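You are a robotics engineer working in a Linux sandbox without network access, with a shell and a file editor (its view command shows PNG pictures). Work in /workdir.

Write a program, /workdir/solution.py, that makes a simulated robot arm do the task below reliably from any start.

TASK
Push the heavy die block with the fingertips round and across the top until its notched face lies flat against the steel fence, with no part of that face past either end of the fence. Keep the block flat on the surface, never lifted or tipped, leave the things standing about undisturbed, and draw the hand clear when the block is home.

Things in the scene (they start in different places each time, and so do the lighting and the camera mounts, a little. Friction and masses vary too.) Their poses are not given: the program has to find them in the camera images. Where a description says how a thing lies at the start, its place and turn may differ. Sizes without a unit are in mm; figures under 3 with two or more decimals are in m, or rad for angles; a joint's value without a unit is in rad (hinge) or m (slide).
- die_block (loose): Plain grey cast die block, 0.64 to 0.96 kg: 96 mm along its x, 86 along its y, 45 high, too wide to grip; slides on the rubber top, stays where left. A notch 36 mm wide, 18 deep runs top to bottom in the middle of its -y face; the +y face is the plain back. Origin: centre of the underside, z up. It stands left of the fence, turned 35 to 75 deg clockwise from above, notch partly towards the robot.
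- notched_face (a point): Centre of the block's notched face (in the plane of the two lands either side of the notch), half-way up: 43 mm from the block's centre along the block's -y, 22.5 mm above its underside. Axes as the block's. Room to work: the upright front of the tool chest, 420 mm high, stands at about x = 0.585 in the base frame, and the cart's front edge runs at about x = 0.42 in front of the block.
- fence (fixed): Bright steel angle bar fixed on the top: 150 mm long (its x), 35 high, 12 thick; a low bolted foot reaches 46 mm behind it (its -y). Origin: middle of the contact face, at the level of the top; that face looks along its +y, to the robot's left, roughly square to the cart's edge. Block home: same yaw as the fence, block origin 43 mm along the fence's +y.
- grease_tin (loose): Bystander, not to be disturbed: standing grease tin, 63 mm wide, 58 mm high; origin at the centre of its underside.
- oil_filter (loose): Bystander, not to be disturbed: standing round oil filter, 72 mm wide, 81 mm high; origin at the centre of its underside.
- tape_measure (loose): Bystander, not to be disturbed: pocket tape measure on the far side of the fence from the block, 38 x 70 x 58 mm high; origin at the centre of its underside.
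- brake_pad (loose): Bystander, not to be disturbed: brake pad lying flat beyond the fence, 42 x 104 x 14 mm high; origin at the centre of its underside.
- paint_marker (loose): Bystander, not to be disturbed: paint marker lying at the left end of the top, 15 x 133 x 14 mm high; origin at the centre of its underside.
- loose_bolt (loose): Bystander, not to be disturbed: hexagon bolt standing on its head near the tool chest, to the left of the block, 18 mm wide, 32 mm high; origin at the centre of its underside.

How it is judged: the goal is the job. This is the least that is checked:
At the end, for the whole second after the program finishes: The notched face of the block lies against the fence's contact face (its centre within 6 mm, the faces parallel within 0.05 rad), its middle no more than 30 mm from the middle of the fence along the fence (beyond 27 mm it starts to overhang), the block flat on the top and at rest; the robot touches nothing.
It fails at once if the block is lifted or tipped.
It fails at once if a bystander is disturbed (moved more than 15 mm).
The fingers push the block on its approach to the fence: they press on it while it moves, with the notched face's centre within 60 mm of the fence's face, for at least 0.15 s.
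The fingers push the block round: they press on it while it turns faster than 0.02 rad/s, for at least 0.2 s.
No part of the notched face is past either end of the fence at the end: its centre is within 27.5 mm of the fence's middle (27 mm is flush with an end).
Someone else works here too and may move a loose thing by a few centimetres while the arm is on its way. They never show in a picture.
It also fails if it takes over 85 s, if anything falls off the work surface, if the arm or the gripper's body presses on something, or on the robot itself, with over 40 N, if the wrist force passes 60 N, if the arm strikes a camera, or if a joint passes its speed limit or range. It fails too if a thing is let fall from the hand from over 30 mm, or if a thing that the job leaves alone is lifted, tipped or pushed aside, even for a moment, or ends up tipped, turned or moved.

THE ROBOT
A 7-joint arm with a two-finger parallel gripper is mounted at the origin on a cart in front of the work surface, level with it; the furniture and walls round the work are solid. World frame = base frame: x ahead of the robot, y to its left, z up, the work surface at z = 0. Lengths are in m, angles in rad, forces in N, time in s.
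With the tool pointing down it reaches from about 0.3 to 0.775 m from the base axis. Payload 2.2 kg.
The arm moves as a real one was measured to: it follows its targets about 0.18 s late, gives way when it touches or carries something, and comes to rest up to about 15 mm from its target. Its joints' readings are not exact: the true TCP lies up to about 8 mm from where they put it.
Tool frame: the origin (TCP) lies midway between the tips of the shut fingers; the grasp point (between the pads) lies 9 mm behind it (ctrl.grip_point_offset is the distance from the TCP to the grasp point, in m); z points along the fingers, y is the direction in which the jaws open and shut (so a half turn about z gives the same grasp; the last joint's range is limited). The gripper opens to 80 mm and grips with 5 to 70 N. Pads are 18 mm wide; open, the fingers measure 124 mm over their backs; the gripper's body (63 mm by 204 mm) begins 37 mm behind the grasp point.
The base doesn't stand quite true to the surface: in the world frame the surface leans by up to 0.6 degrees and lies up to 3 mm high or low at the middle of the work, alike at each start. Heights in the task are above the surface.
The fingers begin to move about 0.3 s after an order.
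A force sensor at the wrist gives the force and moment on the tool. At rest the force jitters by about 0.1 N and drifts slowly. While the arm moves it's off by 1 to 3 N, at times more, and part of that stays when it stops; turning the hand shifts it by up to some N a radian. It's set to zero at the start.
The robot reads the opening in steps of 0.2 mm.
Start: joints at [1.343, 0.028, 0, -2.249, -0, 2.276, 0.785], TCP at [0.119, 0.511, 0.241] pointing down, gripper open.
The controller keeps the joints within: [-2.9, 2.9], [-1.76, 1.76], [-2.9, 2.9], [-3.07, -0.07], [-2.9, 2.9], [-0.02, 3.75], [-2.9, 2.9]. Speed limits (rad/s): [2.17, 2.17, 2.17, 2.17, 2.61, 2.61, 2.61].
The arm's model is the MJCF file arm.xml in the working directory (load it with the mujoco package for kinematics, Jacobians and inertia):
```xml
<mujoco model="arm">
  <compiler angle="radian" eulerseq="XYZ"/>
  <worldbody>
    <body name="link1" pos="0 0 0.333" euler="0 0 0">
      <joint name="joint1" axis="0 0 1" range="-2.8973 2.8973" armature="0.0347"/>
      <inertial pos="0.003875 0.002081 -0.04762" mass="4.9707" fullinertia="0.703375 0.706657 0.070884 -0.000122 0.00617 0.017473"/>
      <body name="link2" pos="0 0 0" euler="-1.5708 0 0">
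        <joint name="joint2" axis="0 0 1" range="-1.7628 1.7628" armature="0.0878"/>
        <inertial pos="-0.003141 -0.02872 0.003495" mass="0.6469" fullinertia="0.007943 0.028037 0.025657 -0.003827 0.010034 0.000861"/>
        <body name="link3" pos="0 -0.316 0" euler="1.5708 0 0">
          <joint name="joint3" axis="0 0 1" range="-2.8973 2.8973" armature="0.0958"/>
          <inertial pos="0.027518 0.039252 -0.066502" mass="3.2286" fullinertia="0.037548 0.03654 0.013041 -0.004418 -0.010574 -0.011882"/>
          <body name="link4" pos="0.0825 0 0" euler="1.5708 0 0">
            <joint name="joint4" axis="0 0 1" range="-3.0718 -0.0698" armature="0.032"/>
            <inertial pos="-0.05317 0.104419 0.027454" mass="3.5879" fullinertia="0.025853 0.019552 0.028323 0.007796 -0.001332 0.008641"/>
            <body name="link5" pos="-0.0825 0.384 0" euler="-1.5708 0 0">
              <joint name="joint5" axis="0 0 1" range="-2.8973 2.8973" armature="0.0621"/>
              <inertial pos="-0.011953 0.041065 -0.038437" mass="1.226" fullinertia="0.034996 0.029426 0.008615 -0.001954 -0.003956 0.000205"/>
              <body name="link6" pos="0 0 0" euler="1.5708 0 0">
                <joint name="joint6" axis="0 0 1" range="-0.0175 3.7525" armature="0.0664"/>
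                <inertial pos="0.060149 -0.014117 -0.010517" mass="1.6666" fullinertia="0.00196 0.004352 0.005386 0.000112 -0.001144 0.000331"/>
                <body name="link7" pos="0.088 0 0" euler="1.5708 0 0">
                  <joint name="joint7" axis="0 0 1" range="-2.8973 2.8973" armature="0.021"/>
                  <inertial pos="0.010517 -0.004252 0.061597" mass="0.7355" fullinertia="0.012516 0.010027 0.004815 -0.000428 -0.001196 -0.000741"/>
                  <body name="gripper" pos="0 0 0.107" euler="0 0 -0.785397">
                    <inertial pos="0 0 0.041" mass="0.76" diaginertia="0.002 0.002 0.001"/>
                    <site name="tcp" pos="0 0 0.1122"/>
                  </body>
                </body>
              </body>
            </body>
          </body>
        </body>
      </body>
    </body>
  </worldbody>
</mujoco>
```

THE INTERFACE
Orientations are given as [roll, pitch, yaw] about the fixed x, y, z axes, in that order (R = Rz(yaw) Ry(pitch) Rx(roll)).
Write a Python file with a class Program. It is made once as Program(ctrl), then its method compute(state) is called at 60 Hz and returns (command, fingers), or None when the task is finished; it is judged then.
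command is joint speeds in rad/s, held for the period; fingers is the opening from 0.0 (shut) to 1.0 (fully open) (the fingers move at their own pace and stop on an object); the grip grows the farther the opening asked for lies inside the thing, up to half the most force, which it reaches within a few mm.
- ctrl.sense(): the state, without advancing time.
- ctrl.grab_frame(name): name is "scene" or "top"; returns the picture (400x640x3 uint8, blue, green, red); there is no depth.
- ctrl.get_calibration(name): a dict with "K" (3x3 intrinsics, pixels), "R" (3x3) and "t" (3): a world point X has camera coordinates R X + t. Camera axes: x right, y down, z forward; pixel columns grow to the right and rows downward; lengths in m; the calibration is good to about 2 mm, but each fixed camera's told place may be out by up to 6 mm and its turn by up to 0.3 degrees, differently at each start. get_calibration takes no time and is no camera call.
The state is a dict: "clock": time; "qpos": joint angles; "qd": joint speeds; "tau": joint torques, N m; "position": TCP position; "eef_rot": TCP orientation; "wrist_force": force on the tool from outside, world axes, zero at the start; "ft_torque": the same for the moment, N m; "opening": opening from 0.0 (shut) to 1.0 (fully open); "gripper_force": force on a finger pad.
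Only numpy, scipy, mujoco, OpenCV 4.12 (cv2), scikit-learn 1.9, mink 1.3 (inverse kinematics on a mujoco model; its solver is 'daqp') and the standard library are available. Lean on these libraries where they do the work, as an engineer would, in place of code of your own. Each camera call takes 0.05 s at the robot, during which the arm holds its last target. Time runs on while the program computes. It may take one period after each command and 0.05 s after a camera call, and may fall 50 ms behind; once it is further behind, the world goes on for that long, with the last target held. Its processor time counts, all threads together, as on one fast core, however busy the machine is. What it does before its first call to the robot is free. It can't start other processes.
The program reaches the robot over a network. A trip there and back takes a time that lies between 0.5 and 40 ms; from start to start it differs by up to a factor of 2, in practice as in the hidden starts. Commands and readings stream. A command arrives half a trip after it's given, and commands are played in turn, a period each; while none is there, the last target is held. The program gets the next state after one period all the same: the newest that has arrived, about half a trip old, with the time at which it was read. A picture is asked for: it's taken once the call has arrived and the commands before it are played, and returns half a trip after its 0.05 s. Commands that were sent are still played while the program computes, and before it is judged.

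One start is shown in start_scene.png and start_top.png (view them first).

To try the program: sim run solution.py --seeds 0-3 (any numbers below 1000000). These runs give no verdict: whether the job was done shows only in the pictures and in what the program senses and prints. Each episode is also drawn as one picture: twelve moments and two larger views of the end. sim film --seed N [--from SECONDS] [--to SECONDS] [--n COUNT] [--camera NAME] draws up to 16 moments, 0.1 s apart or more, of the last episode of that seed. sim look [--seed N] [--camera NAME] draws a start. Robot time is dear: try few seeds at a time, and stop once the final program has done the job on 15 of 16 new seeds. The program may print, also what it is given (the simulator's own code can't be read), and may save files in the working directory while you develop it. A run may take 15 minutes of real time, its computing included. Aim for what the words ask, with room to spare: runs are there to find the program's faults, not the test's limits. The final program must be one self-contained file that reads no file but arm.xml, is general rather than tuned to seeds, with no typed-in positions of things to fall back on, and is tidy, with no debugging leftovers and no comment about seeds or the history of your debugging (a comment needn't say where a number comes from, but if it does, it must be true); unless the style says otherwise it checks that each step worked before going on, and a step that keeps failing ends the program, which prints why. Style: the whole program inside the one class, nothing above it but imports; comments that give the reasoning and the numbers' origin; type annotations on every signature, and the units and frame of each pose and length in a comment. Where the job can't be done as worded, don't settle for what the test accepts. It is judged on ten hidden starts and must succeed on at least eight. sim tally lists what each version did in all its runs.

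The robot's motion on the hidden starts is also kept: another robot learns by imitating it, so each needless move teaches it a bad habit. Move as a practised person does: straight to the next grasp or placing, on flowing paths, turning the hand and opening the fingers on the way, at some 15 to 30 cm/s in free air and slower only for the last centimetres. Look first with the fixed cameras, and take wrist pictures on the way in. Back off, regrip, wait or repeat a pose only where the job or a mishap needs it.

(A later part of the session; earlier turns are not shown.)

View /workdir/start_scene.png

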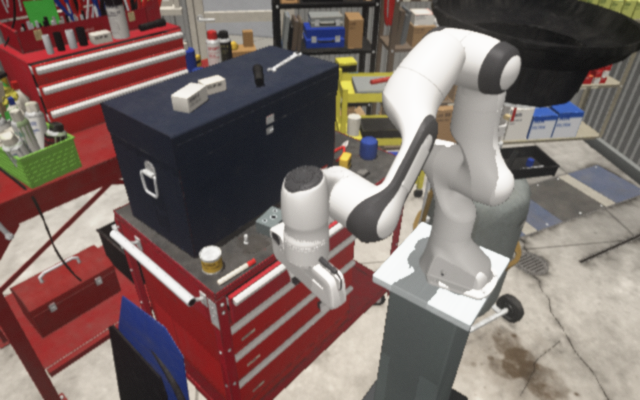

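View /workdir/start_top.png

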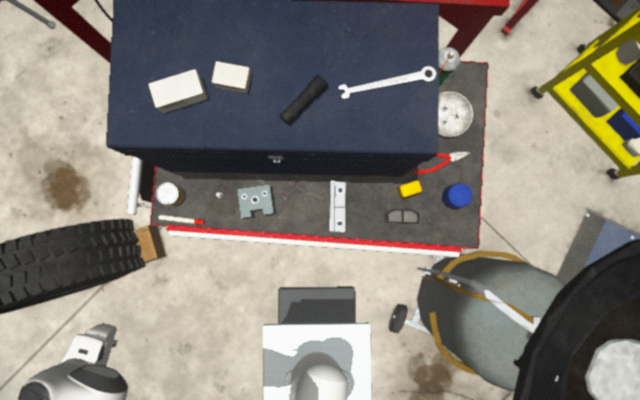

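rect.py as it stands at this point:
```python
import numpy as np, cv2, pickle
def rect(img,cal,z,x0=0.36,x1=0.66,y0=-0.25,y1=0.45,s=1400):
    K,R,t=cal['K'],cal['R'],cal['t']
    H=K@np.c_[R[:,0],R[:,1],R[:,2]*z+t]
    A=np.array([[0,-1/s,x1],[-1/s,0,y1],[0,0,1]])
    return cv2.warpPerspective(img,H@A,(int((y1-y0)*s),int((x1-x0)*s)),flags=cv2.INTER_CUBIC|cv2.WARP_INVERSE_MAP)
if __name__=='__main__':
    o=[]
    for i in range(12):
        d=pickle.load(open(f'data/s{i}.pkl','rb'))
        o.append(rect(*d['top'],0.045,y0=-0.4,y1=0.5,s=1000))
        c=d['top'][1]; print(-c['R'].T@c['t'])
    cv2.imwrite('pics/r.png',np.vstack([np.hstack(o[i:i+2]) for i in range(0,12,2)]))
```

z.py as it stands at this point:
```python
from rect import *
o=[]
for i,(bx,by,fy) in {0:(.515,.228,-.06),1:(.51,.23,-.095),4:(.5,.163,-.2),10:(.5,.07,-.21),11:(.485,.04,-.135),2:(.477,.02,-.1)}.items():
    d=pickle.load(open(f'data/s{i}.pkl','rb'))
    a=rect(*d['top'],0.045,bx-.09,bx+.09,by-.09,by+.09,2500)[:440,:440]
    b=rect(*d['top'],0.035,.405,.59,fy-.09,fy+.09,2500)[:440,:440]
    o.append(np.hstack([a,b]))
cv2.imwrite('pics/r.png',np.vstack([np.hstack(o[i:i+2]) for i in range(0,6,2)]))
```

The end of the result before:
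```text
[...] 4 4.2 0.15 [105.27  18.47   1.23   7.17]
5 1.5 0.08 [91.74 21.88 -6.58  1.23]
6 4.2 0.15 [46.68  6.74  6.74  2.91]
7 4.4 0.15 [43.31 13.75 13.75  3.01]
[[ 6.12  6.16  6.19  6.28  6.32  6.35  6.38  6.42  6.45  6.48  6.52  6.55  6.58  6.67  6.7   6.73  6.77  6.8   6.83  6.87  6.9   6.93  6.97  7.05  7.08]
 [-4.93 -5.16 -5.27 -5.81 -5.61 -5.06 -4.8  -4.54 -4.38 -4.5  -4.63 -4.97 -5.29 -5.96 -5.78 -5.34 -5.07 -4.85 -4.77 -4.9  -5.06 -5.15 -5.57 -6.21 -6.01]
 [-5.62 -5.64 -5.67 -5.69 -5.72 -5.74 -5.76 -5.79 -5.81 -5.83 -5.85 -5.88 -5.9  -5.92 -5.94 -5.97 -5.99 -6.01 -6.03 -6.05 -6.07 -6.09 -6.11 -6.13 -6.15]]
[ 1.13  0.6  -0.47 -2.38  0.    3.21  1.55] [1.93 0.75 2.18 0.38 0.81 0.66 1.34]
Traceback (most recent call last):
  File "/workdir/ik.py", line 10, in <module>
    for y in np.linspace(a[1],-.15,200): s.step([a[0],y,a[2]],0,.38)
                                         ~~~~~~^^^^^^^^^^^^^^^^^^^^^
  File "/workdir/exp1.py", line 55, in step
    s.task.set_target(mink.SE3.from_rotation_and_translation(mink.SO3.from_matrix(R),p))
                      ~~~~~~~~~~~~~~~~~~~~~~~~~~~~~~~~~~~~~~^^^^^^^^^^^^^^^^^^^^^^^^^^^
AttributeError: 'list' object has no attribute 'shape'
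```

```bash
cd /workdir; cat > solution.py <<'E'
from collections import deque
from typing import Any, Generator, Optional

import cv2
import mink
import mujoco
import numpy as np
from scipy.interpolate import BSpline
from scipy.optimize import least_squares
from scipy.spatial.transform import Rotation


class Program:
    """Push the die block round with the shut fingertips and seat its notched face on the fence.

    The chest leaves no room to turn the 204 mm hand across the strip, so the block cannot be
    pushed with two spread fingers. It is pushed at one point and steered like a reversing
    trailer. The hand leans back towards the robot, which lets the top camera see past it.
    The fewest pushes that reach the fence are planned, and solved anew with each picture.

    Units are m, rad, s and N. Points in the plane of the top are complex numbers x + iy.
    A pose is an array [x, y, yaw]. Poses of things are in the world frame as the top camera
    sees it; TCP positions are in the world frame as the joints give it; `self.skew` is the
    small shift from the second to the first.
    """

    DT = 1 / 60  # s, control period
    DEADLINE = 62.0  # s; an attempt begun later might not end within the 85 s allowed
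    ATTEMPTS = 5

    # Sizes from the task, in m. The block's frame is put at its centroid, about which friction
    # balances: the notch moves that 2.9 mm towards the back. Outlines run anticlockwise.
    BLOCK = (np.array([-48 - 43j, -18 - 43j, -18 - 25j, 18 - 25j,
                       18 - 43j, 48 - 43j, 48 + 43j, -48 + 43j]) - 2.9j) / 1000
    CORNERS = BLOCK[[0, 5, 6, 7]]
    NOTCHED_FACE = -0.0459j  # m, block frame
    BLOCK_TOP = 0.045  # m above the top
    FENCE = np.array([-75 - 46j, 75 - 46j, 75, -75]) / 1000  # m, fence frame, with its foot
    FENCE_TOP = 0.035  # m above the top
    CHEST_X = 0.585  # m, world
    EDGE_X = 0.42  # m, world
    # Bystanders that can stand on the block's side of the fence: (radius, length between the
    # centres of the rounded ends, height), in m.
    BYSTANDERS = {"tin": (0.0315, 0.0, 0.058), "filter": (0.036, 0.0, 0.081),
                  "marker": (0.0075, 0.118, 0.014), "bolt": (0.009, 0.0, 0.032)}
    # Where the block can be pushed: (middle in m, inward normal, usable half width in m), block
    # frame. The contact stays 14 mm from a corner, for the camera's and the arm's errors.
    FACES = {"back": (0.0401j, -1j, 0.034), "near side": (-0.048 - 0.0029j, 1 + 0j, 0.029),
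             "far side": (0.048 - 0.0029j, -1 + 0j, 0.029), "land": (0.033 - 0.0459j, 1j, 0.001)}

    LEAN = 0.38  # rad; puts the hand's body behind the fingertips as seen from above
    PUSH_Z = 0.027  # m, TCP height: fingers 18 mm down the block's side, body 13 mm above it
    HOP_Z = 0.085  # m, TCP height of the control points of a hop over the block
    STANDOFF = 0.018  # m between finger and face before a push; more than the camera's error
    # Corners of the shut fingers below the block's top, in m from the TCP, hand at yaw 0:
    # at the tips, and where the leaning, widening fingers pass the block's top edge.
    FINGERS = np.array([8 + 8j, 8 - 8j, 3 + 15j, 3 - 15j, -17 + 15j, -17 - 15j]) / 1000

    FRICTION_RADIUS = 0.042  # m, friction moment over friction force of the sliding block
    SLANT = 0.45  # rad, most slant of a push from the normal; needs a finger friction of 0.5
    KNOTS = 4  # slants per push, interpolated along it
    STEPS = 10  # integration steps per push

    # The arm's lag is from the task; its dead bands are rounded from logged trial moves.
    LAG = 0.18  # s
    DEAD_BAND = np.array([0.011, 0.018, 0.012, 0.016, 0.015, 0.007, 0.014])  # rad
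    ACCEL = 0.45  # m/s^2
    TRAVEL_SPEED, SHIFT_SPEED, PUSH_SPEED, TOUCH_SPEED = 0.28, 0.15, 0.065, 0.03  # m/s
    LOOK_TICKS = 15  # control periods between pictures in a push: at most 16 mm of travel

    def __init__(self, ctrl: Any) -> None:
        self.ctrl = ctrl
        self.model = mujoco.MjModel.from_xml_path("arm.xml")
        self.measured = mink.Configuration(self.model)
        self.wanted = mink.Configuration(self.model)
        self.tcp_task = mink.FrameTask("tcp", "site", position_cost=1.0, orientation_cost=0.5)
        self.posture_task = mink.PostureTask(
            self.model, np.array([0, 0, 0.01, 0, 0.01, 0, 0]), gain=0.2)

        self.state = ctrl.sense()
        self.camera = ctrl.get_calibration("top")
        self.wanted.update(self.state["qpos"])
        self.tcp = np.array(self.state["position"])  # m, wanted TCP position
        self.velocity = np.zeros(3)  # m/s, of the wanted TCP
        self.lean, self.yaw = -self.state["eef_rot"][1], self.state["eef_rot"][2]  # rad, wanted
        self.history = deque(maxlen=30)  # (clock, wanted joints, wanted TCP), newest last
        self.trim = np.zeros(7)  # rad, integral of the joints' following error
        self.nudge = np.zeros(7)  # rad, lead that takes up the joints' dead bands

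        self.picture = np.zeros((400, 640), np.float32)
        self.hidden = np.zeros((400, 640), np.uint8)  # pixels not to be trusted
        self.block = self.fence = None  # poses
        self.bystanders = {}  # name: pose
        self.skew = 0j  # m, camera's view of the TCP less the joints' view of it
        self.skew_cov = np.eye(2) * 0.005 ** 2  # m^2
        self.faces = ()  # the faces still to be pushed, in order
        self.plan = np.zeros((0, 2 + self.KNOTS))  # per push: place (m), length (m), slants (rad)
        self.script = self._job()

    def compute(self, state: dict) -> Optional[tuple[np.ndarray, float]]:
        self.state = state
        return next(self.script, None)

    # ------------------------------------------------------------------ the job

    def _job(self) -> Generator:
        """Look, plan, push, draw clear and check; start again from the look after a mishap."""
        if not self._survey():
            return
        for _ in range(self.ATTEMPTS):
            if self.state["clock"] > self.DEADLINE:
                break
            if not self._choose_plan():
                print("Stopped: no pushes found that bring the block home clear of everything.")
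                return
            trouble = yield from self._reach(self._path_over())
            if trouble == "the block was moved":
                print("The block was moved: planning again.")
                continue
            while not trouble:
                trouble = yield from self._push()
                if trouble or len(self.faces) == 1:
                    break
                done, self.faces, self.plan = self.faces[0], self.faces[1:], self.plan[1:]
                trouble = yield from self._reach(self._path_round(done))
            if not trouble:
                trouble = yield from self._seat()
            if trouble:
                print(f"Drawing back to look: {trouble}.")
            yield from self._withdraw()
            self._look()
            if not (self._track(self.block) or self._find_block(self.block)):
                print("Stopped: the block is no longer to be seen.")
                return
            along, gap, turn = self._home_error(self._xy(self.block), self.block[2])
            print(f"Block is {along * 1000:+.1f} mm along the fence, {gap * 1000:+.1f} mm off it "
                  f"and turned {turn:+.3f} rad.")
            # Tighter than the task's 27 mm, 6 mm and 0.05 rad, for the error of the picture.
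            if not trouble and abs(along) < 0.022 and abs(gap) < 0.005 and abs(turn) < 0.035:
                print("Done: the block is home.")
                return
        print("Stopped: out of attempts or time, and the block is not home.")

    def _reach(self, points: list[np.ndarray]) -> Generator:
        """Bring the fingers to the start of the next push. Returns the trouble met, if any."""
        from_afar = np.linalg.norm(points[-1] - self.tcp) > 0.25
        # Someone may move the block meanwhile, so look with this much of the way left (m): once
        # before the hand covers the block, once before the fingers go below its top.
        looks = [0.05, 0.14] if from_afar else []
        rest = self.state["wrist_force"]
        speed = self.TRAVEL_SPEED if from_afar else self.SHIFT_SPEED
        for left, command in self._glide(points, speed, self.TOUCH_SPEED, 0.0):
            yield command
            if self.state["position"][2] > 0.09:  # above everything: any force is sensor drift
                rest = self.state["wrist_force"]
            elif self.tcp[2] < self.state["position"][2] and \
                    self.state["wrist_force"][2] - rest[2] > 8.0:
                return "the hand came down on something"
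            if looks and left < looks[-1]:
                looks.pop()
                self._look()
                before = self.block
                if self._track(before) is False and not self._find_block(before):
                    return "the block is not where it was"
                if np.abs(self._place(self.CORNERS, self.block)
                          - self._place(self.CORNERS, before)).max() > 0.005:
                    return "the block was moved"
        return None

    def _push(self) -> Generator:
        """Carry out the first push of the plan, steering by pictures. Returns any trouble."""
        last = len(self.faces) == 1
        middle, normal, half_width = self.FACES[self.faces[0]]
        rest = self.state["wrist_force"]
        poses, tips = self.block[None], np.array([self._tip()])
        touched = None  # the block's pose at the previous picture, if it was being pushed then
        start, blind = self.block, 0
        for _ in range(60):  # some 20 s, over twice the longest push
            self._look()
            expected = self._pose_at(poses, tips, self._tip())
            seen = self._track(expected)
            if seen is False:
                seen = self._find_block(expected)
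            if not seen:
                self.block = expected
            blind = 0 if seen else blind + 1
            if blind > 7:
                return "the block has been out of sight too long"
            moving = seen and abs(self._xy(self.block) - self._xy(start)) > 0.002
            if moving:
                self._learn_skew(touched)
            touched = self.block if moving else None

            contact = (self._contact() - middle) / normal  # real: into the face, imag: along it
            if abs(contact.imag) > half_width + 0.02 or abs(contact.real) > 0.045:
                return "the fingers are off the face"
            self.plan[0, 0] = np.clip(contact.imag, -half_width - 0.014, half_width + 0.014)
            self.plan, _ = self._solve(self.faces, self.plan, touching=True)
            centres, yaws, tips = (a[0] for a in self._roll_out(self.faces, self.plan[None]))
            if last and moving and not self._arrives(centres[-1, -1], yaws[-1, -1], 1.5):
                return "the block has gone off course"
            poses = np.c_[centres[0].real, centres[0].imag, yaws[0]]
            tips = tips[0] - tips[0, 0] + self._tip()
            gap = 0.0 if moving else max(-contact.real, 0.0)
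            tips += (gap + 1e-5) * normal * np.exp(1j * self.block[2])
            poses, tips = np.r_[poses[:1], poses], np.r_[self._tip(), tips]

            # The wanted TCP runs ahead of the real one, so it joins the path that far along.
            run = np.r_[0, np.cumsum(np.abs(np.diff(tips)))]
            at = np.linalg.norm(self.tcp - self._wanted_earlier()[1])
            for _ in range(self.LOOK_TICKS):
                left = run[-1] - at - (0.004 if last else 0.0)  # the last 4 mm are for _seat
                if left <= 0:
                    self.block = self._pose_at(poses, tips, np.interp(at, run, tips))
                    self.rest = rest
                    return None
                if np.linalg.norm((self.state["wrist_force"] - rest)[:2]) > 18.0:
                    return "the block is stuck"  # sliding takes less than its weight, 9.4 N
                heading = np.interp(at + 0.004, run, tips) - np.interp(at, run, tips)
                # Slow for the first touch and for the end, with a ramp of 2 (m/s)/m.
                ramp = left if moving else np.clip(at - gap, 0.0, left)
                speed = min(self.PUSH_SPEED, self.TOUCH_SPEED + 2.0 * ramp)
                if last and abs(self.block[2] - self.fence[2]) < 0.5:
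                    # Square to the fence, the flat of the finger helps to hold the block square.
                    self.yaw += np.clip(self.fence[2] - self.yaw, -0.003, 0.003)
                yield self._slide(speed * heading / abs(heading))
        return "the push does not come to an end"

    def _seat(self) -> Generator:
        """Press the block gently against the fence until it is felt to stop there."""
        inward = -1j * np.exp(1j * self.fence[2])
        # A block that arrives askew pivots on its leading corner; the fingers follow sideways.
        depth = abs(self.FACES["back"][0] - self.NOTCHED_FACE)
        sideways = depth * np.sin(self.block[2] - self.fence[2])  # m along the fence
        for _ in range(round(0.045 / (self.TOUCH_SPEED * self.DT))):
            force = -(self._xy(self.state["wrist_force"] - self.rest) / inward).real
            if force > 11.0:  # more than the heaviest block weighs, so it is not sliding
                return None
            drift = np.clip(3.0 * sideways, -0.015, 0.015)  # m/s
            sideways -= drift * self.DT
            yield self._slide(inward * (self.TOUCH_SPEED + 1j * drift))
        return "the fence was not felt"

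    def _withdraw(self) -> Generator:
        """Ease off the face, so as not to drag it up, then rise and uncover the block."""
        away = -self.FACES[self.faces[0]][1] * np.exp(1j * self.block[2])
        off = self._xy(self.tcp) + 0.03 * away
        points = [self._xyz(off, self.tcp[2]), self._xyz(off + 0.01 * away, self.HOP_Z),
                  self._xyz(complex(self.block[0] - 0.06, (off + 0.02 * away).imag), 0.13)]
        for _, command in self._glide(points, self.SHIFT_SPEED, 0.0, self.yaw):
            yield command
        for _ in range(round(self.LAG / self.DT)):
            yield self._servo(self.tcp)

    # ------------------------------------------------------------------ geometry

    @staticmethod
    def _xy(vector: np.ndarray) -> complex:
        return complex(vector[0], vector[1])

    @staticmethod
    def _xyz(point: complex, z: float) -> np.ndarray:
        return np.array([point.real, point.imag, z])

    def _place(self, points: np.ndarray, pose: np.ndarray) -> np.ndarray:
        """Points (m) from the frame of a thing at `pose` to the world frame."""
        return self._xy(pose) + points * np.exp(1j * pose[2])

    def _local(self, points: np.ndarray, pose: np.ndarray) -> np.ndarray:
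        """Points (m) from the world frame to the frame of a thing at `pose`."""
        return (points - self._xy(pose)) * np.exp(-1j * pose[2])

    @staticmethod
    def _box_distance(points: np.ndarray, half_x: float, half_y: float) -> np.ndarray:
        """Signed distance (m) of points from a rectangle centred on the origin of their frame."""
        dx, dy = np.abs(points.real) - half_x, np.abs(points.imag) - half_y
        return np.hypot(dx.clip(0), dy.clip(0)) + np.maximum(dx, dy).clip(None, 0)

    def _home_error(self, centre: np.ndarray, yaw: np.ndarray) -> tuple:
        """The notched face's centre along and off the fence (m), and its turn from it (rad)."""
        face = self._local(centre + self.NOTCHED_FACE * np.exp(1j * yaw), self.fence)
        return face.real, face.imag, yaw - self.fence[2]

    def _tip(self) -> complex:
        """The real TCP (m) in the world frame as the camera sees it."""
        return self._xy(self.state["position"]) + self.skew

    def _finger_point(self, normal: np.ndarray) -> np.ndarray:
        """The point of the fingers (m from the TCP, world axes) foremost along a unit normal."""
        corners = self.FINGERS * np.exp(1j * (self.yaw if abs(self.yaw) < 0.3 else 0.0))
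        weights = np.exp((corners * np.conj(normal)[..., None]).real / 0.0015)  # soft maximum
        return weights @ corners / weights.sum(-1)

    def _contact(self) -> complex:
        """The point of the fingers (m, block frame) nearest to the face being pushed."""
        normal = self.FACES[self.faces[0]][1] * np.exp(1j * self.block[2])
        return self._local(self._tip() + self._finger_point(normal), self.block)

    @staticmethod
    def _pose_at(poses: np.ndarray, tips: np.ndarray, tip: complex) -> np.ndarray:
        """The block's planned pose where the planned TCP path `tips` comes nearest to `tip`."""
        index = np.arange(len(tips))
        fine = np.linspace(0, index[-1], 400)
        nearest = fine[np.abs(np.interp(fine, index, tips) - tip).argmin()]
        return np.array([np.interp(nearest, index, column) for column in poses.T])

    def _learn_skew(self, before: Optional[np.ndarray]) -> None:
        """Kalman update of the skew from where the fingers must be to move the block as seen."""
        middle, normal, _ = self.FACES[self.faces[0]]
        turn = np.exp(1j * self.block[2])
        contact, skew = self._contact(), self.skew
        # Each clue: (world direction, how much further along it the fingers are in m, spread).
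        clues = [(normal * turn, ((middle - contact) / normal).real, 0.003)]
        if before is not None and abs(step := self._xy(self.block - before)) > 0.004:
            # The turn per distance gives the lever of the push; best known when it is short.
            lever = self.FRICTION_RADIUS ** 2 * (self.block[2] - before[2]) / abs(step)
            side = -1j * step / abs(step) * np.exp(-0.5j * (self.block[2] + before[2]))
            clues.append((side * turn, lever - (contact / side).real, 0.008 + 0.4 * abs(lever)))
        self.skew_cov += np.eye(2) * 0.0007 ** 2  # the joints' error changes with the posture
        for direction, error, spread in clues:
            row = np.array([direction.real, direction.imag])
            gain = self.skew_cov @ row / (row @ self.skew_cov @ row + spread ** 2)
            self.skew += self._xy(gain) * (error - ((self.skew - skew) / direction).real)
            self.skew_cov -= np.outer(gain, row @ self.skew_cov)

    # ------------------------------------------------------------------ planning

    def _roll_out(self, faces: tuple[str, ...], plans: np.ndarray) -> tuple:
        """Block centres (m), block yaws and TCP points (m), world frame, by [plan, push, step].

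        Slow pushing with an ellipsoidal limit surface: the block moves along the force, and
        turns by the force's lever over the friction radius squared for each unit of distance.
        """
        steps = (np.arange(self.STEPS) + 0.5) / self.STEPS * (self.KNOTS - 1)
        blend = (1 - np.abs(steps - np.arange(self.KNOTS)[:, None])).clip(0)
        shape = (len(plans), len(faces), self.STEPS + 1)
        centres, yaws, tips = np.zeros(shape, complex), np.zeros(shape), np.zeros(shape, complex)
        centre, yaw = self._xy(self.block), self.block[2]
        for i, face in enumerate(faces):
            middle, normal, _ = self.FACES[face]
            contact = middle + 1j * normal * plans[:, i, :1]
            moves = normal * np.exp(1j * (plans[:, i, 2:] @ blend)) * plans[:, i, 1:2] / self.STEPS
            turns = (np.conj(contact) * moves).imag / self.FRICTION_RADIUS ** 2
            yaws[:, i, 1:] = turns.cumsum(1)
            yaws[:, i] += yaw
            centres[:, i, 1:] = (moves * np.exp(1j * (yaws[:, i, 1:] - turns / 2))).cumsum(1)
            centres[:, i] += centre
            turned = np.exp(1j * yaws[:, i])
            tips[:, i] = centres[:, i] + contact * turned - self._finger_point(normal * turned)
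            centre, yaw = centres[:, i, -1:], yaws[:, i, -1:]
        return centres, yaws, tips

    def _hand_room(self, tips: np.ndarray) -> np.ndarray:
        """Room (m) to spare round the hand with the TCP at pushing height over `tips` (world)."""
        # Seen from above, the leaning body reaches 12 mm ahead of the TCP and its low part lies
        # within 30 mm of a line 17 mm behind it; the fingers lie within 20 mm of a point 5 mm
        # behind. 12 mm more are kept from things whose place comes from the camera.
        fingers, body = tips - 0.005, tips - 0.017
        room = np.minimum(self.CHEST_X - 0.012 - tips.real,
                          self._local(fingers, self.fence).imag - 0.032)
        for name, pose in self.bystanders.items():
            radius, length, height = self.BYSTANDERS[name]
            if height > self.BLOCK_TOP:
                distance = self._box_distance(self._xy(pose) - body, 0.03, 0.102)
            else:
                distance = self._box_distance(self._local(fingers, pose), length / 2, 0.0) - 0.02
            if height > self.PUSH_Z - 0.012:  # the fingers pass over anything lower
                room = np.minimum(room, distance - radius - 0.012)
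        return room

    def _block_room(self, centres: np.ndarray, yaws: np.ndarray) -> np.ndarray:
        """Room (m) to spare round the block at the given world poses, the fence aside."""
        turned = np.exp(1j * yaws)
        xs = (centres[..., None] + self.CORNERS * turned[..., None]).real
        # A corner may overhang the cart's edge by 10 mm: the centroid is then still well inside.
        room = np.minimum(self.CHEST_X - xs.max(-1), xs.min(-1) - self.EDGE_X + 0.01)
        for name, pose in self.bystanders.items():
            radius, length, _ = self.BYSTANDERS[name]
            spine = self._place(np.linspace(-0.5, 0.5, 7 if length else 1) * length, pose)
            local = (spine - centres[..., None]) / turned[..., None]
            room = np.minimum(room, self._box_distance(local, 0.048, 0.046).min(-1) - radius - 0.008)
        return room

    def _residuals(self, faces: tuple[str, ...], plans: np.ndarray) -> np.ndarray:
        """What is wrong with each plan; each term is divided by how much of it is tolerable."""
        centres, yaws, tips = self._roll_out(faces, plans)
        along, gap, turn = self._home_error(centres[:, -1, -1], yaws[:, -1, -1])
        normals = np.array([self.FACES[face][1] for face in faces]) * np.exp(1j * yaws[:, :, 0])
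        tips = np.dstack([tips[:, :, 0] - self.STANDOFF * normals, tips])
        corners = centres[..., None] + self.CORNERS * np.exp(1j * yaws)[..., None]
        # Keep off the fence while askew: by 10 mm, shrinking to none as the block comes square.
        fence_room = (self._local(corners, self.fence).imag.min(-1)
                      - 0.01 * np.tanh(4 * (yaws - self.fence[2])) ** 2)
        block_room = self._block_room(centres, yaws)
        block_room -= block_room[:, :1, :1].clip(None, 0)  # a tight start is not the plan's fault
        terms = [along / 0.005, gap / 0.001, turn / 0.025,
                 plans[:, :, 0] / 0.04, plans[:, :-1, 1] / 0.15,
                 plans[:, :, 2:] / 0.5, np.diff(plans[:, :, 2:]) / 0.5,
                 fence_room.clip(None, 0) / 0.004, block_room.clip(None, 0) / 0.004,
                 self._hand_room(tips).clip(None, 0) / 0.002]
        return np.hstack([term.reshape(len(plans), -1) for term in terms])

    def _solve(self, faces: tuple[str, ...], guess: np.ndarray,
               touching: bool) -> tuple[np.ndarray, float]:
        """The best plan near `guess`, and its cost. Once `touching`, the first place is fixed."""
        high = np.array([[self.FACES[face][2], 0.6] + [self.SLANT] * self.KNOTS for face in faces])
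        low = -high
        low[:, 1] = 0.0
        if touching:
            low[0, 0], high[0, 0] = guess[0, 0] - 1e-5, guess[0, 0] + 1e-5
        scale = np.tile([0.02, 0.03] + [0.3] * self.KNOTS, len(faces))
        probes = np.vstack([np.zeros(scale.size), np.diag(scale * 1e-5)])
        cache = {}

        def residuals(x: np.ndarray) -> np.ndarray:
            """One batch gives the residuals and their forward differences alike."""
            batch = self._residuals(faces, (x + probes).reshape(-1, *guess.shape))
            cache["jacobian"] = (batch[1:] - batch[0]).T / (scale * 1e-5)
            return batch[0]

        inset = 0.01 * (high - low) * [1, 0.01, *[1] * self.KNOTS]
        fit = least_squares(residuals, guess.clip(low + inset, high - inset).ravel(),
                            lambda x: cache["jacobian"], (low.ravel(), high.ravel()),
                            x_scale=scale, ftol=3e-3, max_nfev=8 if touching else 25)
        return fit.x.reshape(guess.shape), fit.cost

    def _arrives(self, centre: complex, yaw: float, slack: float) -> bool:
        """Whether a push that ends at this world pose leaves the fence able to do the rest."""
        along, gap, turn = self._home_error(centre, yaw)
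        return max(abs(along) / 0.015, abs(gap) / 0.01, abs(turn) / 0.15) < slack

    def _choose_plan(self) -> bool:
        """Pick the cheapest series of pushes. All end on the back, opposite the notched face."""
        best = np.inf
        to_turn = self.fence[2] - self.block[2]
        to_go = abs(self._home_error(self._xy(self.block), self.fence[2])[1])
        for first in [(), ("near side",), ("land",), ("far side",), ("land", "near side"),
                      ("back", "near side"), ("far side", "near side")]:
            faces = first + ("back",)
            price = 3.0 * len(first)  # a change of face must buy a clearly safer push
            if price + 1.5 > best:
                break
            guess = np.zeros((len(faces), 2 + self.KNOTS))
            guess[:, 0] = -0.025 * np.clip(2 * to_turn, -1, 1)
            guess[:, 1] = 0.03
            guess[-1, :2] = guess[-1, 0] * min(1.0, 0.04 / (to_go + 0.001)), to_go
            plan, cost = self._solve(faces, guess, touching=False)
            centres, yaws, tips = self._roll_out(faces, plan[None])
            if (cost + price < best and self._arrives(centres[0, -1, -1], yaws[0, -1, -1], 1.0)
                    and self._hand_room(tips).min() > -0.006):
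                best, self.faces, self.plan = cost + price, faces, plan
        return best < np.inf

    def _entry(self) -> tuple[complex, complex]:
        """Where the TCP waits for the next push (m, joints' world frame), and the way to push."""
        normal = self.FACES[self.faces[0]][1] * np.exp(1j * self.block[2])
        tip = self._roll_out(self.faces, self.plan[None])[2][0, 0, 0]
        return tip - self.STANDOFF * normal - self.skew, normal

    def _path_over(self) -> list[np.ndarray]:
        """Control points (m, world) of a path over everything and down beside the block."""
        entry, normal = self._entry()
        down = [self._xyz(entry, 0.06), self._xyz(entry, self.PUSH_Z),
                self._xyz(entry + 0.005 * normal, self.PUSH_Z)]
        # From afar the path sinks to 130 mm, which is well above the tallest bystander.
        return [self._xyz(entry, np.clip(self.tcp[2], self.HOP_Z, 0.13))] + down

    def _path_round(self, done: str) -> list[np.ndarray]:
        """Control points (m, world) from the face `done` round the corner to the next face.

        Where the faces do not meet, or something stands by the corner, the path hops instead.
        """
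        self.plan, _ = self._solve(self.faces, self.plan, touching=False)
        entry, normal = self._entry()
        previous = self.FACES[done][1] * np.exp(1j * self.block[2])
        off = self._xy(self.tcp) - self.STANDOFF * previous
        if abs(previous + normal) > 1:
            corners = self._place(self.CORNERS, self.block)
            corner = corners[(corners / (previous + normal)).real.argmin()]
            normals = previous * (normal / previous) ** np.array([0.15, 0.5, 0.85])
            bend = corner - self._finger_point(normals) - self.STANDOFF * normals
            if self._hand_room(bend).min() > 0:
                points = [off, *(bend - self.skew), entry, entry + 0.008 * normal]
                return [self._xyz(point, self.PUSH_Z) for point in points]
        return [self._xyz(off, self.PUSH_Z), self._xyz(off, self.HOP_Z)] + self._path_over()

    # ------------------------------------------------------------------ motion

    def _glide(self, points: list[np.ndarray], top_speed: float, end_speed: float,
               yaw: float) -> Generator:
        """Follow a spline over the control points (m, world), turning the hand on the way.

        Yields the distance left (m) and the command.
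        """
        control = np.array([self.tcp, self.tcp + 0.1 * self.velocity + 1e-5, *points])
        knots = np.r_[0, 0, np.linspace(0, 1, len(control) - 1), 1, 1]
        spline, u = BSpline(knots, control, 2), np.linspace(0, 1, 600)
        run = np.r_[0, np.cumsum(np.linalg.norm(np.diff(spline(u), axis=0), axis=1))]
        bend = (np.linalg.norm(np.cross(spline(u, 1), spline(u, 2)), axis=1)
                / np.linalg.norm(spline(u, 1), axis=1) ** 3)
        # The fastest speed from which the hand can still brake for every bend and for the end.
        limit = np.sqrt(2 * self.ACCEL / (bend + 1e-6)).clip(self.TOUCH_SPEED, top_speed)
        limit[-1] = max(end_speed, 0.005)
        energy = np.minimum.accumulate((limit ** 2 + 2 * self.ACCEL * run)[::-1])[::-1]
        limit = np.sqrt(energy - 2 * self.ACCEL * run)
        at, speed, lean0, yaw0 = 0.0, np.linalg.norm(self.velocity), self.lean, self.yaw
        while at < run[-1]:
            speed = min(speed + self.ACCEL * self.DT, np.interp(at, run, limit))
            at = min(at + speed * self.DT, run[-1])
            # The hand is in its working attitude after 80 % of the way, before it nears the chest.
            share = np.sin(np.pi / 2 * min(1.0, at / (0.8 * run[-1])))
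            self.lean, self.yaw = lean0 + share * (self.LEAN - lean0), yaw0 + share * (yaw - yaw0)
            yield run[-1] - at, self._servo(spline(np.interp(at, run, u)))

    def _slide(self, velocity: complex) -> tuple[np.ndarray, float]:
        """One period at pushing height, easing towards `velocity` (m/s, world)."""
        eased = self._xy(self.velocity) + 0.25 * (velocity - self._xy(self.velocity))
        return self._servo(self._xyz(self._xy(self.tcp) + eased * self.DT, self.PUSH_Z))

    def _wanted_earlier(self) -> tuple[np.ndarray, np.ndarray]:
        """The joints (rad) and TCP (m, world) wanted one lag ago: where the arm should be now."""
        table = np.array(self.history)
        row = [np.interp(self.state["clock"] - self.LAG, table[:, 0], column) for column in table.T]
        return np.array(row[1:8]), np.array(row[8:])

    def _servo(self, tcp: np.ndarray) -> tuple[np.ndarray, float]:
        """The command that moves the wanted TCP to `tcp` (m, world), with the fingers shut."""
        self.velocity, self.tcp = (tcp - self.tcp) / self.DT, tcp
        attitude = Rotation.from_euler("xyz", [np.pi, -self.lean, self.yaw]).as_matrix()
        self.tcp_task.set_target(
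            mink.SE3.from_rotation_and_translation(mink.SO3.from_matrix(attitude), tcp))
        # The elbow, not joint 5, makes the sideways part of the lean: the wrist is nearly
        # straight, so joint 5 would have to swing far, and into the camera's view.
        posture = np.zeros(7)
        posture[2] = -2.2 * self.lean * np.sin(np.arctan2(tcp[1], tcp[0]) - self.yaw)
        self.posture_task.set_target(posture)
        speeds = mink.solve_ik(self.wanted, [self.tcp_task, self.posture_task], self.DT, "daqp",
                               damping=1e-6)
        speeds /= max(1.0, np.abs(speeds).max() / 1.6)  # rad/s; the lowest limit is 2.17
        self.wanted.integrate_inplace(speeds, self.DT)
        self.history.append(np.r_[self.state["clock"], self.wanted.q, tcp])

        # The joints stick and give way, so lead them by their dead band and integrate away
        # the rest. The error of a fast joint is mostly lag, and counts for less.
        error = (self._wanted_earlier()[0] - self.state["qpos"]) / (1 + (speeds / 0.4) ** 2)
        before = self.trim + self.nudge
        self.trim = (self.trim + 2.5 * self.DT * error.clip(-0.02, 0.02)).clip(-0.05, 0.05)
        self.nudge += (0.15 * np.tanh(np.abs(speeds) / 0.05)
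                       * (self.DEAD_BAND * np.sign(speeds) - self.nudge))
        return speeds + (self.trim + self.nudge - before) / self.DT, 0.0

    # ------------------------------------------------------------------ vision

    def _pixels(self, points: np.ndarray, z: Any) -> np.ndarray:
        """Top-camera pixels (column, row) of world points (m) at the height or heights z (m)."""
        world = np.stack(np.broadcast_arrays(points.real, points.imag, z), -1)
        rays = (world @ self.camera["R"].T + self.camera["t"]) @ self.camera["K"].T
        return (rays[..., :2] / rays[..., 2:]).astype(np.float32)

    def _hide(self, points: np.ndarray, z: Any, margin: int) -> None:
        """Distrust the pixels within `margin` pixels of the hull of some world points (m)."""
        hull = cv2.convexHull(np.rint(self._pixels(points, z)).astype(np.int32))
        cv2.fillConvexPoly(self.hidden, hull, 1)
        cv2.polylines(self.hidden, [hull], True, 1, 2 * margin)

    def _look(self) -> None:
        """Take a top picture and mark what the arm covers. A pixel is about 3 mm on the top."""
        # In the brightest channel the blue filter and the marker's red cap stand out too.
        blue, green, red = cv2.split(self.ctrl.grab_frame("top"))
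        self.picture = cv2.max(cv2.max(blue, green), red).astype(np.float32)
        self.state = self.ctrl.sense()
        self.measured.update(self.state["qpos"])
        data = self.measured.data
        self.hidden[:] = 0
        # Fingers and body as boxes in the tool frame: half x, half y, from z, to z (m).
        for half_x, half_y, *ends in [(0.01, 0.022, 0.0, -0.046), (0.022, 0.102, -0.046, -0.112)]:
            box = np.array([(x, y, z) for x in (-half_x, half_x) for y in (-half_y, half_y)
                            for z in ends])
            box = data.site("tcp").xpos + box @ data.site("tcp").xmat.reshape(3, 3).T
            self._hide(box[:, 0] + 1j * box[:, 1] + self.skew, box[:, 2], 4)
        for links, margin in [(("gripper", "link7"), 21), (("link7", "link5"), 24),
                              (("link5", "link4"), 32)]:
            axis = np.array([data.body(link).xpos for link in links])
            self._hide(axis[:, 0] + 1j * axis[:, 1] + self.skew, axis[:, 2], margin)

    @staticmethod
    def _outline(polygon: np.ndarray) -> tuple[np.ndarray, np.ndarray]:
        """Points (m) about 3 mm apart on a polygon, clear of its corners, and outward normals."""
        points, normals = [], []
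        for start, end in zip(polygon, np.roll(polygon, -1)):
            length, way = abs(end - start), np.sign(end - start)
            spots = np.linspace(0.004, length - 0.004, int(length / 0.003) - 1)
            points += list(start + way * spots)
            normals += [-1j * way] * len(spots)
        return np.array(points), np.array(normals)

    def _search(self, outline: tuple, z: float, low: complex, high: complex,
                yaws: np.ndarray) -> tuple[np.ndarray, float]:
        """The best pose of a bright outline at height z (m) between two world corners (m).

        The score, 0 to 1, rests on the direction of the brightness gradient and hardly on its
        strength, so the chest's shadow does not matter.
        """
        points, normals = outline
        cell = 0.0025  # m
        pad = int(np.abs(points).max() / cell) + 2
        xs = np.arange(low.real - pad * cell, high.real + pad * cell, cell)
        ys = np.arange(low.imag - pad * cell, high.imag + pad * cell, cell)
        pixels = self._pixels(xs[:, None] + 1j * ys, z)
        plane = np.log(cv2.remap(self.picture, pixels, None, cv2.INTER_LINEAR) + 10)
        field = np.stack(np.gradient(cv2.GaussianBlur(plane, (0, 0), 0.8)), -1)
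        field /= np.linalg.norm(field, axis=-1, keepdims=True) + 0.05
        field[cv2.remap(self.hidden, pixels, None, cv2.INTER_NEAREST) > 0] = 0
        matches = []
        for yaw in yaws:
            cells = np.round(points * np.exp(1j * yaw) / cell) + pad * (1 + 1j)
            inward = -normals * np.exp(1j * yaw) / len(points)
            template = np.zeros((2 * pad + 1, 2 * pad + 1, 2), np.float32)
            np.add.at(template, (cells.real.astype(int), cells.imag.astype(int)),
                      np.c_[inward.real, inward.imag])
            _, score, _, (j, i) = cv2.minMaxLoc(cv2.matchTemplate(field, template, cv2.TM_CCORR))
            matches.append((np.array([xs[i + pad], ys[j + pad], yaw]), score))
        return max(matches, key=lambda match: match[1])

    def _fit(self, outline: tuple, z: float, guess: np.ndarray) -> tuple[np.ndarray, int, int]:
        """Fit an outline at height z (m) to the nearby bright-to-dark edges.

        Returns the pose, how many of its points lie on an edge, and how many are in view.
        """
        pose = guess.copy()
        prior = np.diag([0.1, 0.1, 3e-4])  # holds what the visible edges leave open at the guess
        for reach in (0.008, 0.006, 0.005, 0.005):  # m searched either side of the outline
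            points, normals = self._place(outline[0], pose), outline[1] * np.exp(1j * pose[2])
            across = np.arange(-reach, reach + 1e-4, 0.0005)
            pixels = self._pixels(points[:, None] + normals[:, None] * across, z)
            profiles = cv2.remap(self.picture, pixels, None, cv2.INTER_CUBIC)
            covered = cv2.remap(self.hidden, pixels, None, cv2.INTER_NEAREST)
            in_view = covered[:, len(across) // 2] == 0
            drops = -np.diff(profiles)
            peaks = (drops - 0.5 * drops.max(1, keepdims=True)).clip(1e-6)
            errors = peaks @ (across[1:] - 0.00025) / peaks.sum(1)
            sharp = in_view & (drops.max(1) > 0.025 * (profiles.mean(1) + 10))
            weights = sharp / (1 + (errors / (reach - 0.004)) ** 2)
            rows = np.c_[normals.real, normals.imag, (np.conj(outline[0]) * outline[1]).imag]
            pose += np.linalg.solve(rows.T @ (rows * weights[:, None]) + prior,
                                    rows.T @ (weights * errors) + prior @ (guess - pose))
        return pose, int((sharp & (np.abs(errors) < 0.002)).sum()), int(in_view.sum())

    def _track(self, guess: np.ndarray) -> Optional[bool]:
        """Update the block's pose from near `guess`. False: not there. None: too little shows."""
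        pose, on_edge, in_view = self._fit(self._outline(self.BLOCK), self.BLOCK_TOP, guess)
        if in_view < 15:  # 45 mm of outline
            return None
        if on_edge < 0.75 * in_view:
            return False
        self.block = pose
        return True

    def _find_block(self, near: np.ndarray) -> bool:
        """Search for the block within 60 mm and 0.6 rad of the pose `near`."""
        centre, span = self._xy(near), 0.06 + 0.06j
        pose, score = self._search(self._outline(self.BLOCK), self.BLOCK_TOP, centre - span,
                                   centre + span, near[2] + np.linspace(-0.6, 0.6, 17))
        return score > 0.2 and bool(self._track(pose))

    def _survey(self) -> bool:
        """Find the fence, the block to its left and the bystanders there, in one picture."""
        self._look()
        # The strip between the cart's edge and the chest, as far as the arm reaches (m, world).
        low, high = complex(self.EDGE_X, -0.5), complex(self.CHEST_X, 0.5)
        outline = self._outline(self.FENCE)
        pose, score = self._search(outline, self.FENCE_TOP, low, high, np.arange(-0.35, 0.36, 0.05))
        if score < 0.55:
            print("Stopped: the fence is not to be seen.")
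            return False
        self.fence = self._fit(outline, self.FENCE_TOP, pose)[0]
        self._hide(self._place(self.FENCE, self.fence), self.FENCE_TOP, 2)

        low = complex(self.EDGE_X, self.fence[1])
        pose, score = self._search(self._outline(self.BLOCK), self.BLOCK_TOP, low, high,
                                   np.arange(-2.3, 0.4, 0.09))
        if score < 0.5 or not self._track(pose):
            print("Stopped: the block is not to be seen.")
            return False
        self._hide(self._place(self.CORNERS, self.block), self.BLOCK_TOP, 2)

        for name, (radius, length, height) in self.BYSTANDERS.items():
            if length:
                outline = self._outline((length / 2 + radius) * np.array([-1, 1, 1, -1])
                                        + radius * np.array([-1j, -1j, 1j, 1j]))
                yaws = np.arange(-0.7, 0.71, 0.07)
            else:
                normals = np.exp(2j * np.pi * np.arange(48) / 48)
                outline, yaws = (radius * normals, normals), np.zeros(1)
            pose, score = self._search(outline, height, low, high, yaws)
            if score > 0.5:
                self.bystanders[name] = pose
                self._hide(self._place(outline[0], pose), height, 2)
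        return True
E
cat > t2.py <<'E'
import pickle,time,glob,sys,numpy as np,cv2
from solution import Program
from rect import rect
np.set_printoptions(suppress=True,linewidth=200,precision=3)
class C:
    def __init__(s,d): s.d=d
    def sense(s): return s.d['st']
    def get_calibration(s,n): return s.d[n][1]
    def grab_frame(s,n): return s.d[n][0]
class P(Program):
    def _search(s,*a):
        r=super()._search(*a); print(round(r[1],2),end=' '); return r
    def _solve(s,f,*a,**k):
        r=super()._solve(f,*a,**k); print('|',''.join(x[0] for x in f),round(r[1],1),end=' '); return r
o=[]
px=lambda z:np.c_[(.5-np.imag(z))*1000,(.66-np.real(z))*1000].round().astype(np.int32)
if __name__=='__main__':
  for i in range(12):
    d=pickle.load(open(f'data/s{i}.pkl','rb')); p=P(C(d)); t=time.process_time(); p._survey(); t1=time.process_time(); ok=p._choose_plan()
    print(ok,p.faces,round(t1-t,2),round(time.process_time()-t1,2)); print(p.plan)
    im=rect(*d['top'],.045,y0=-.4,y1=.5,s=1000)
    for n,b in p.bystanders.items(): cv2.putText(im,n,tuple(px([p._xy(b)])[0].tolist()),0,.5,(0,255,0))
    c,y,t=p._roll_out(p.faces,p.plan[None])
    for k in range(len(p.faces)):
        cv2.polylines(im,[px(t[0,k])],False,(0,255,255),2)
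        for j in (5,10): cv2.polylines(im,[px(c[0,k,j]+p.BLOCK*np.exp(1j*y[0,k,j]))],True,(255,0,255) if k else (255,200,0))
    o.append(im)
  cv2.imwrite('pics/r.png',np.vstack([np.hstack(o[i:i+2]) for i in range(0,12,2)]))
E
python t2.py
```

View /workdir/pics/r.png

```text
0.81 0.81 0.79 0.43 0.58 0.75 | b 628.9 | nb 122.7 | lb 661.2 | fb 37.5 | lnb 128.0 | bnb 99.9 | fnb 4.9 True ('far side', 'near side', 'back') 0.17 0.07
[[-0.008  0.074 -0.002  0.129  0.342  0.371]
 [-0.029  0.051 -0.368 -0.45  -0.45  -0.45 ]
 [-0.004  0.248 -0.107  0.382  0.13  -0.209]]
0.82 0.77 0.82 0.44 0.56 0.73 | b 7.1 | nb 0.3 True ('near side', 'back') 0.18 0.01
[[-0.022  0.029 -0.07  -0.09  -0.095 -0.078]
 [-0.01   0.247  0.008  0.047  0.106  0.113]]
0.82 0.8 0.69 0.42 0.44 0.8 | b 230.8 | nb 70.8 | lb 0.1 True ('land', 'back') 0.18 0.01
[[-0.001  0.048 -0.012 -0.012 -0.008 -0.004]
 [-0.015  0.073 -0.025 -0.032 -0.033 -0.027]]
0.83 0.73 0.69 0.44 0.53 0.77 | b 68.5 | nb 0.3 True ('near side', 'back') 0.18 0.01
[[-0.023  0.062 -0.027 -0.034 -0.037 -0.032]
 [-0.013  0.092 -0.004 -0.001  0.004  0.006]]
0.79 0.78 0.72 0.37 0.57 0.76 | b 111.5 | nb 0.7 True ('near side', 'back') 0.25 0.01
[[-0.029  0.06  -0.109 -0.15  -0.167 -0.137]
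 [-0.005  0.253 -0.021  0.037  0.146  0.166]]
0.8 0.75 0.72 0.38 0.52 0.72 | b 80.5 | nb 0.3 True ('near side', 'back') 0.18 0.01
[[-0.022  0.062 -0.031 -0.037 -0.032 -0.024]
 [-0.016  0.057 -0.027 -0.034 -0.033 -0.026]]
0.81 0.8 0.81 0.46 0.49 0.74 | b 1.6 True ('back',) 0.19 0.01
[[-0.034  0.113  0.056  0.343  0.428  0.353]]
0.82 0.79 0.82 0.5 0.53 0.78 | b 2.4 True ('back',) 0.19 0.01
[[-0.034  0.107 -0.032  0.333  0.45   0.45 ]]
0.82 0.8 0.71 0.45 0.49 0.77 | b 0.8 True ('back',) 0.18 0.0
[[-0.005  0.299 -0.38  -0.024  0.149  0.173]]
0.81 0.74 0.74 0.41 0.54 0.73 | b 1.6 True ('back',) 0.18 0.01
[[-0.034  0.1    0.045  0.252  0.45   0.45 ]]
0.81 0.8 0.64 0.39 0.55 0.79 | b 1.2 True ('back',) 0.26 0.01
[[-0.021  0.226  0.058  0.41   0.378  0.168]]
0.84 0.75 0.81 0.4 0.49 0.78 | b 1.3 True ('back',) 0.18 0.0
[[-0.029  0.115  0.266  0.438  0.286  0.127]]
```

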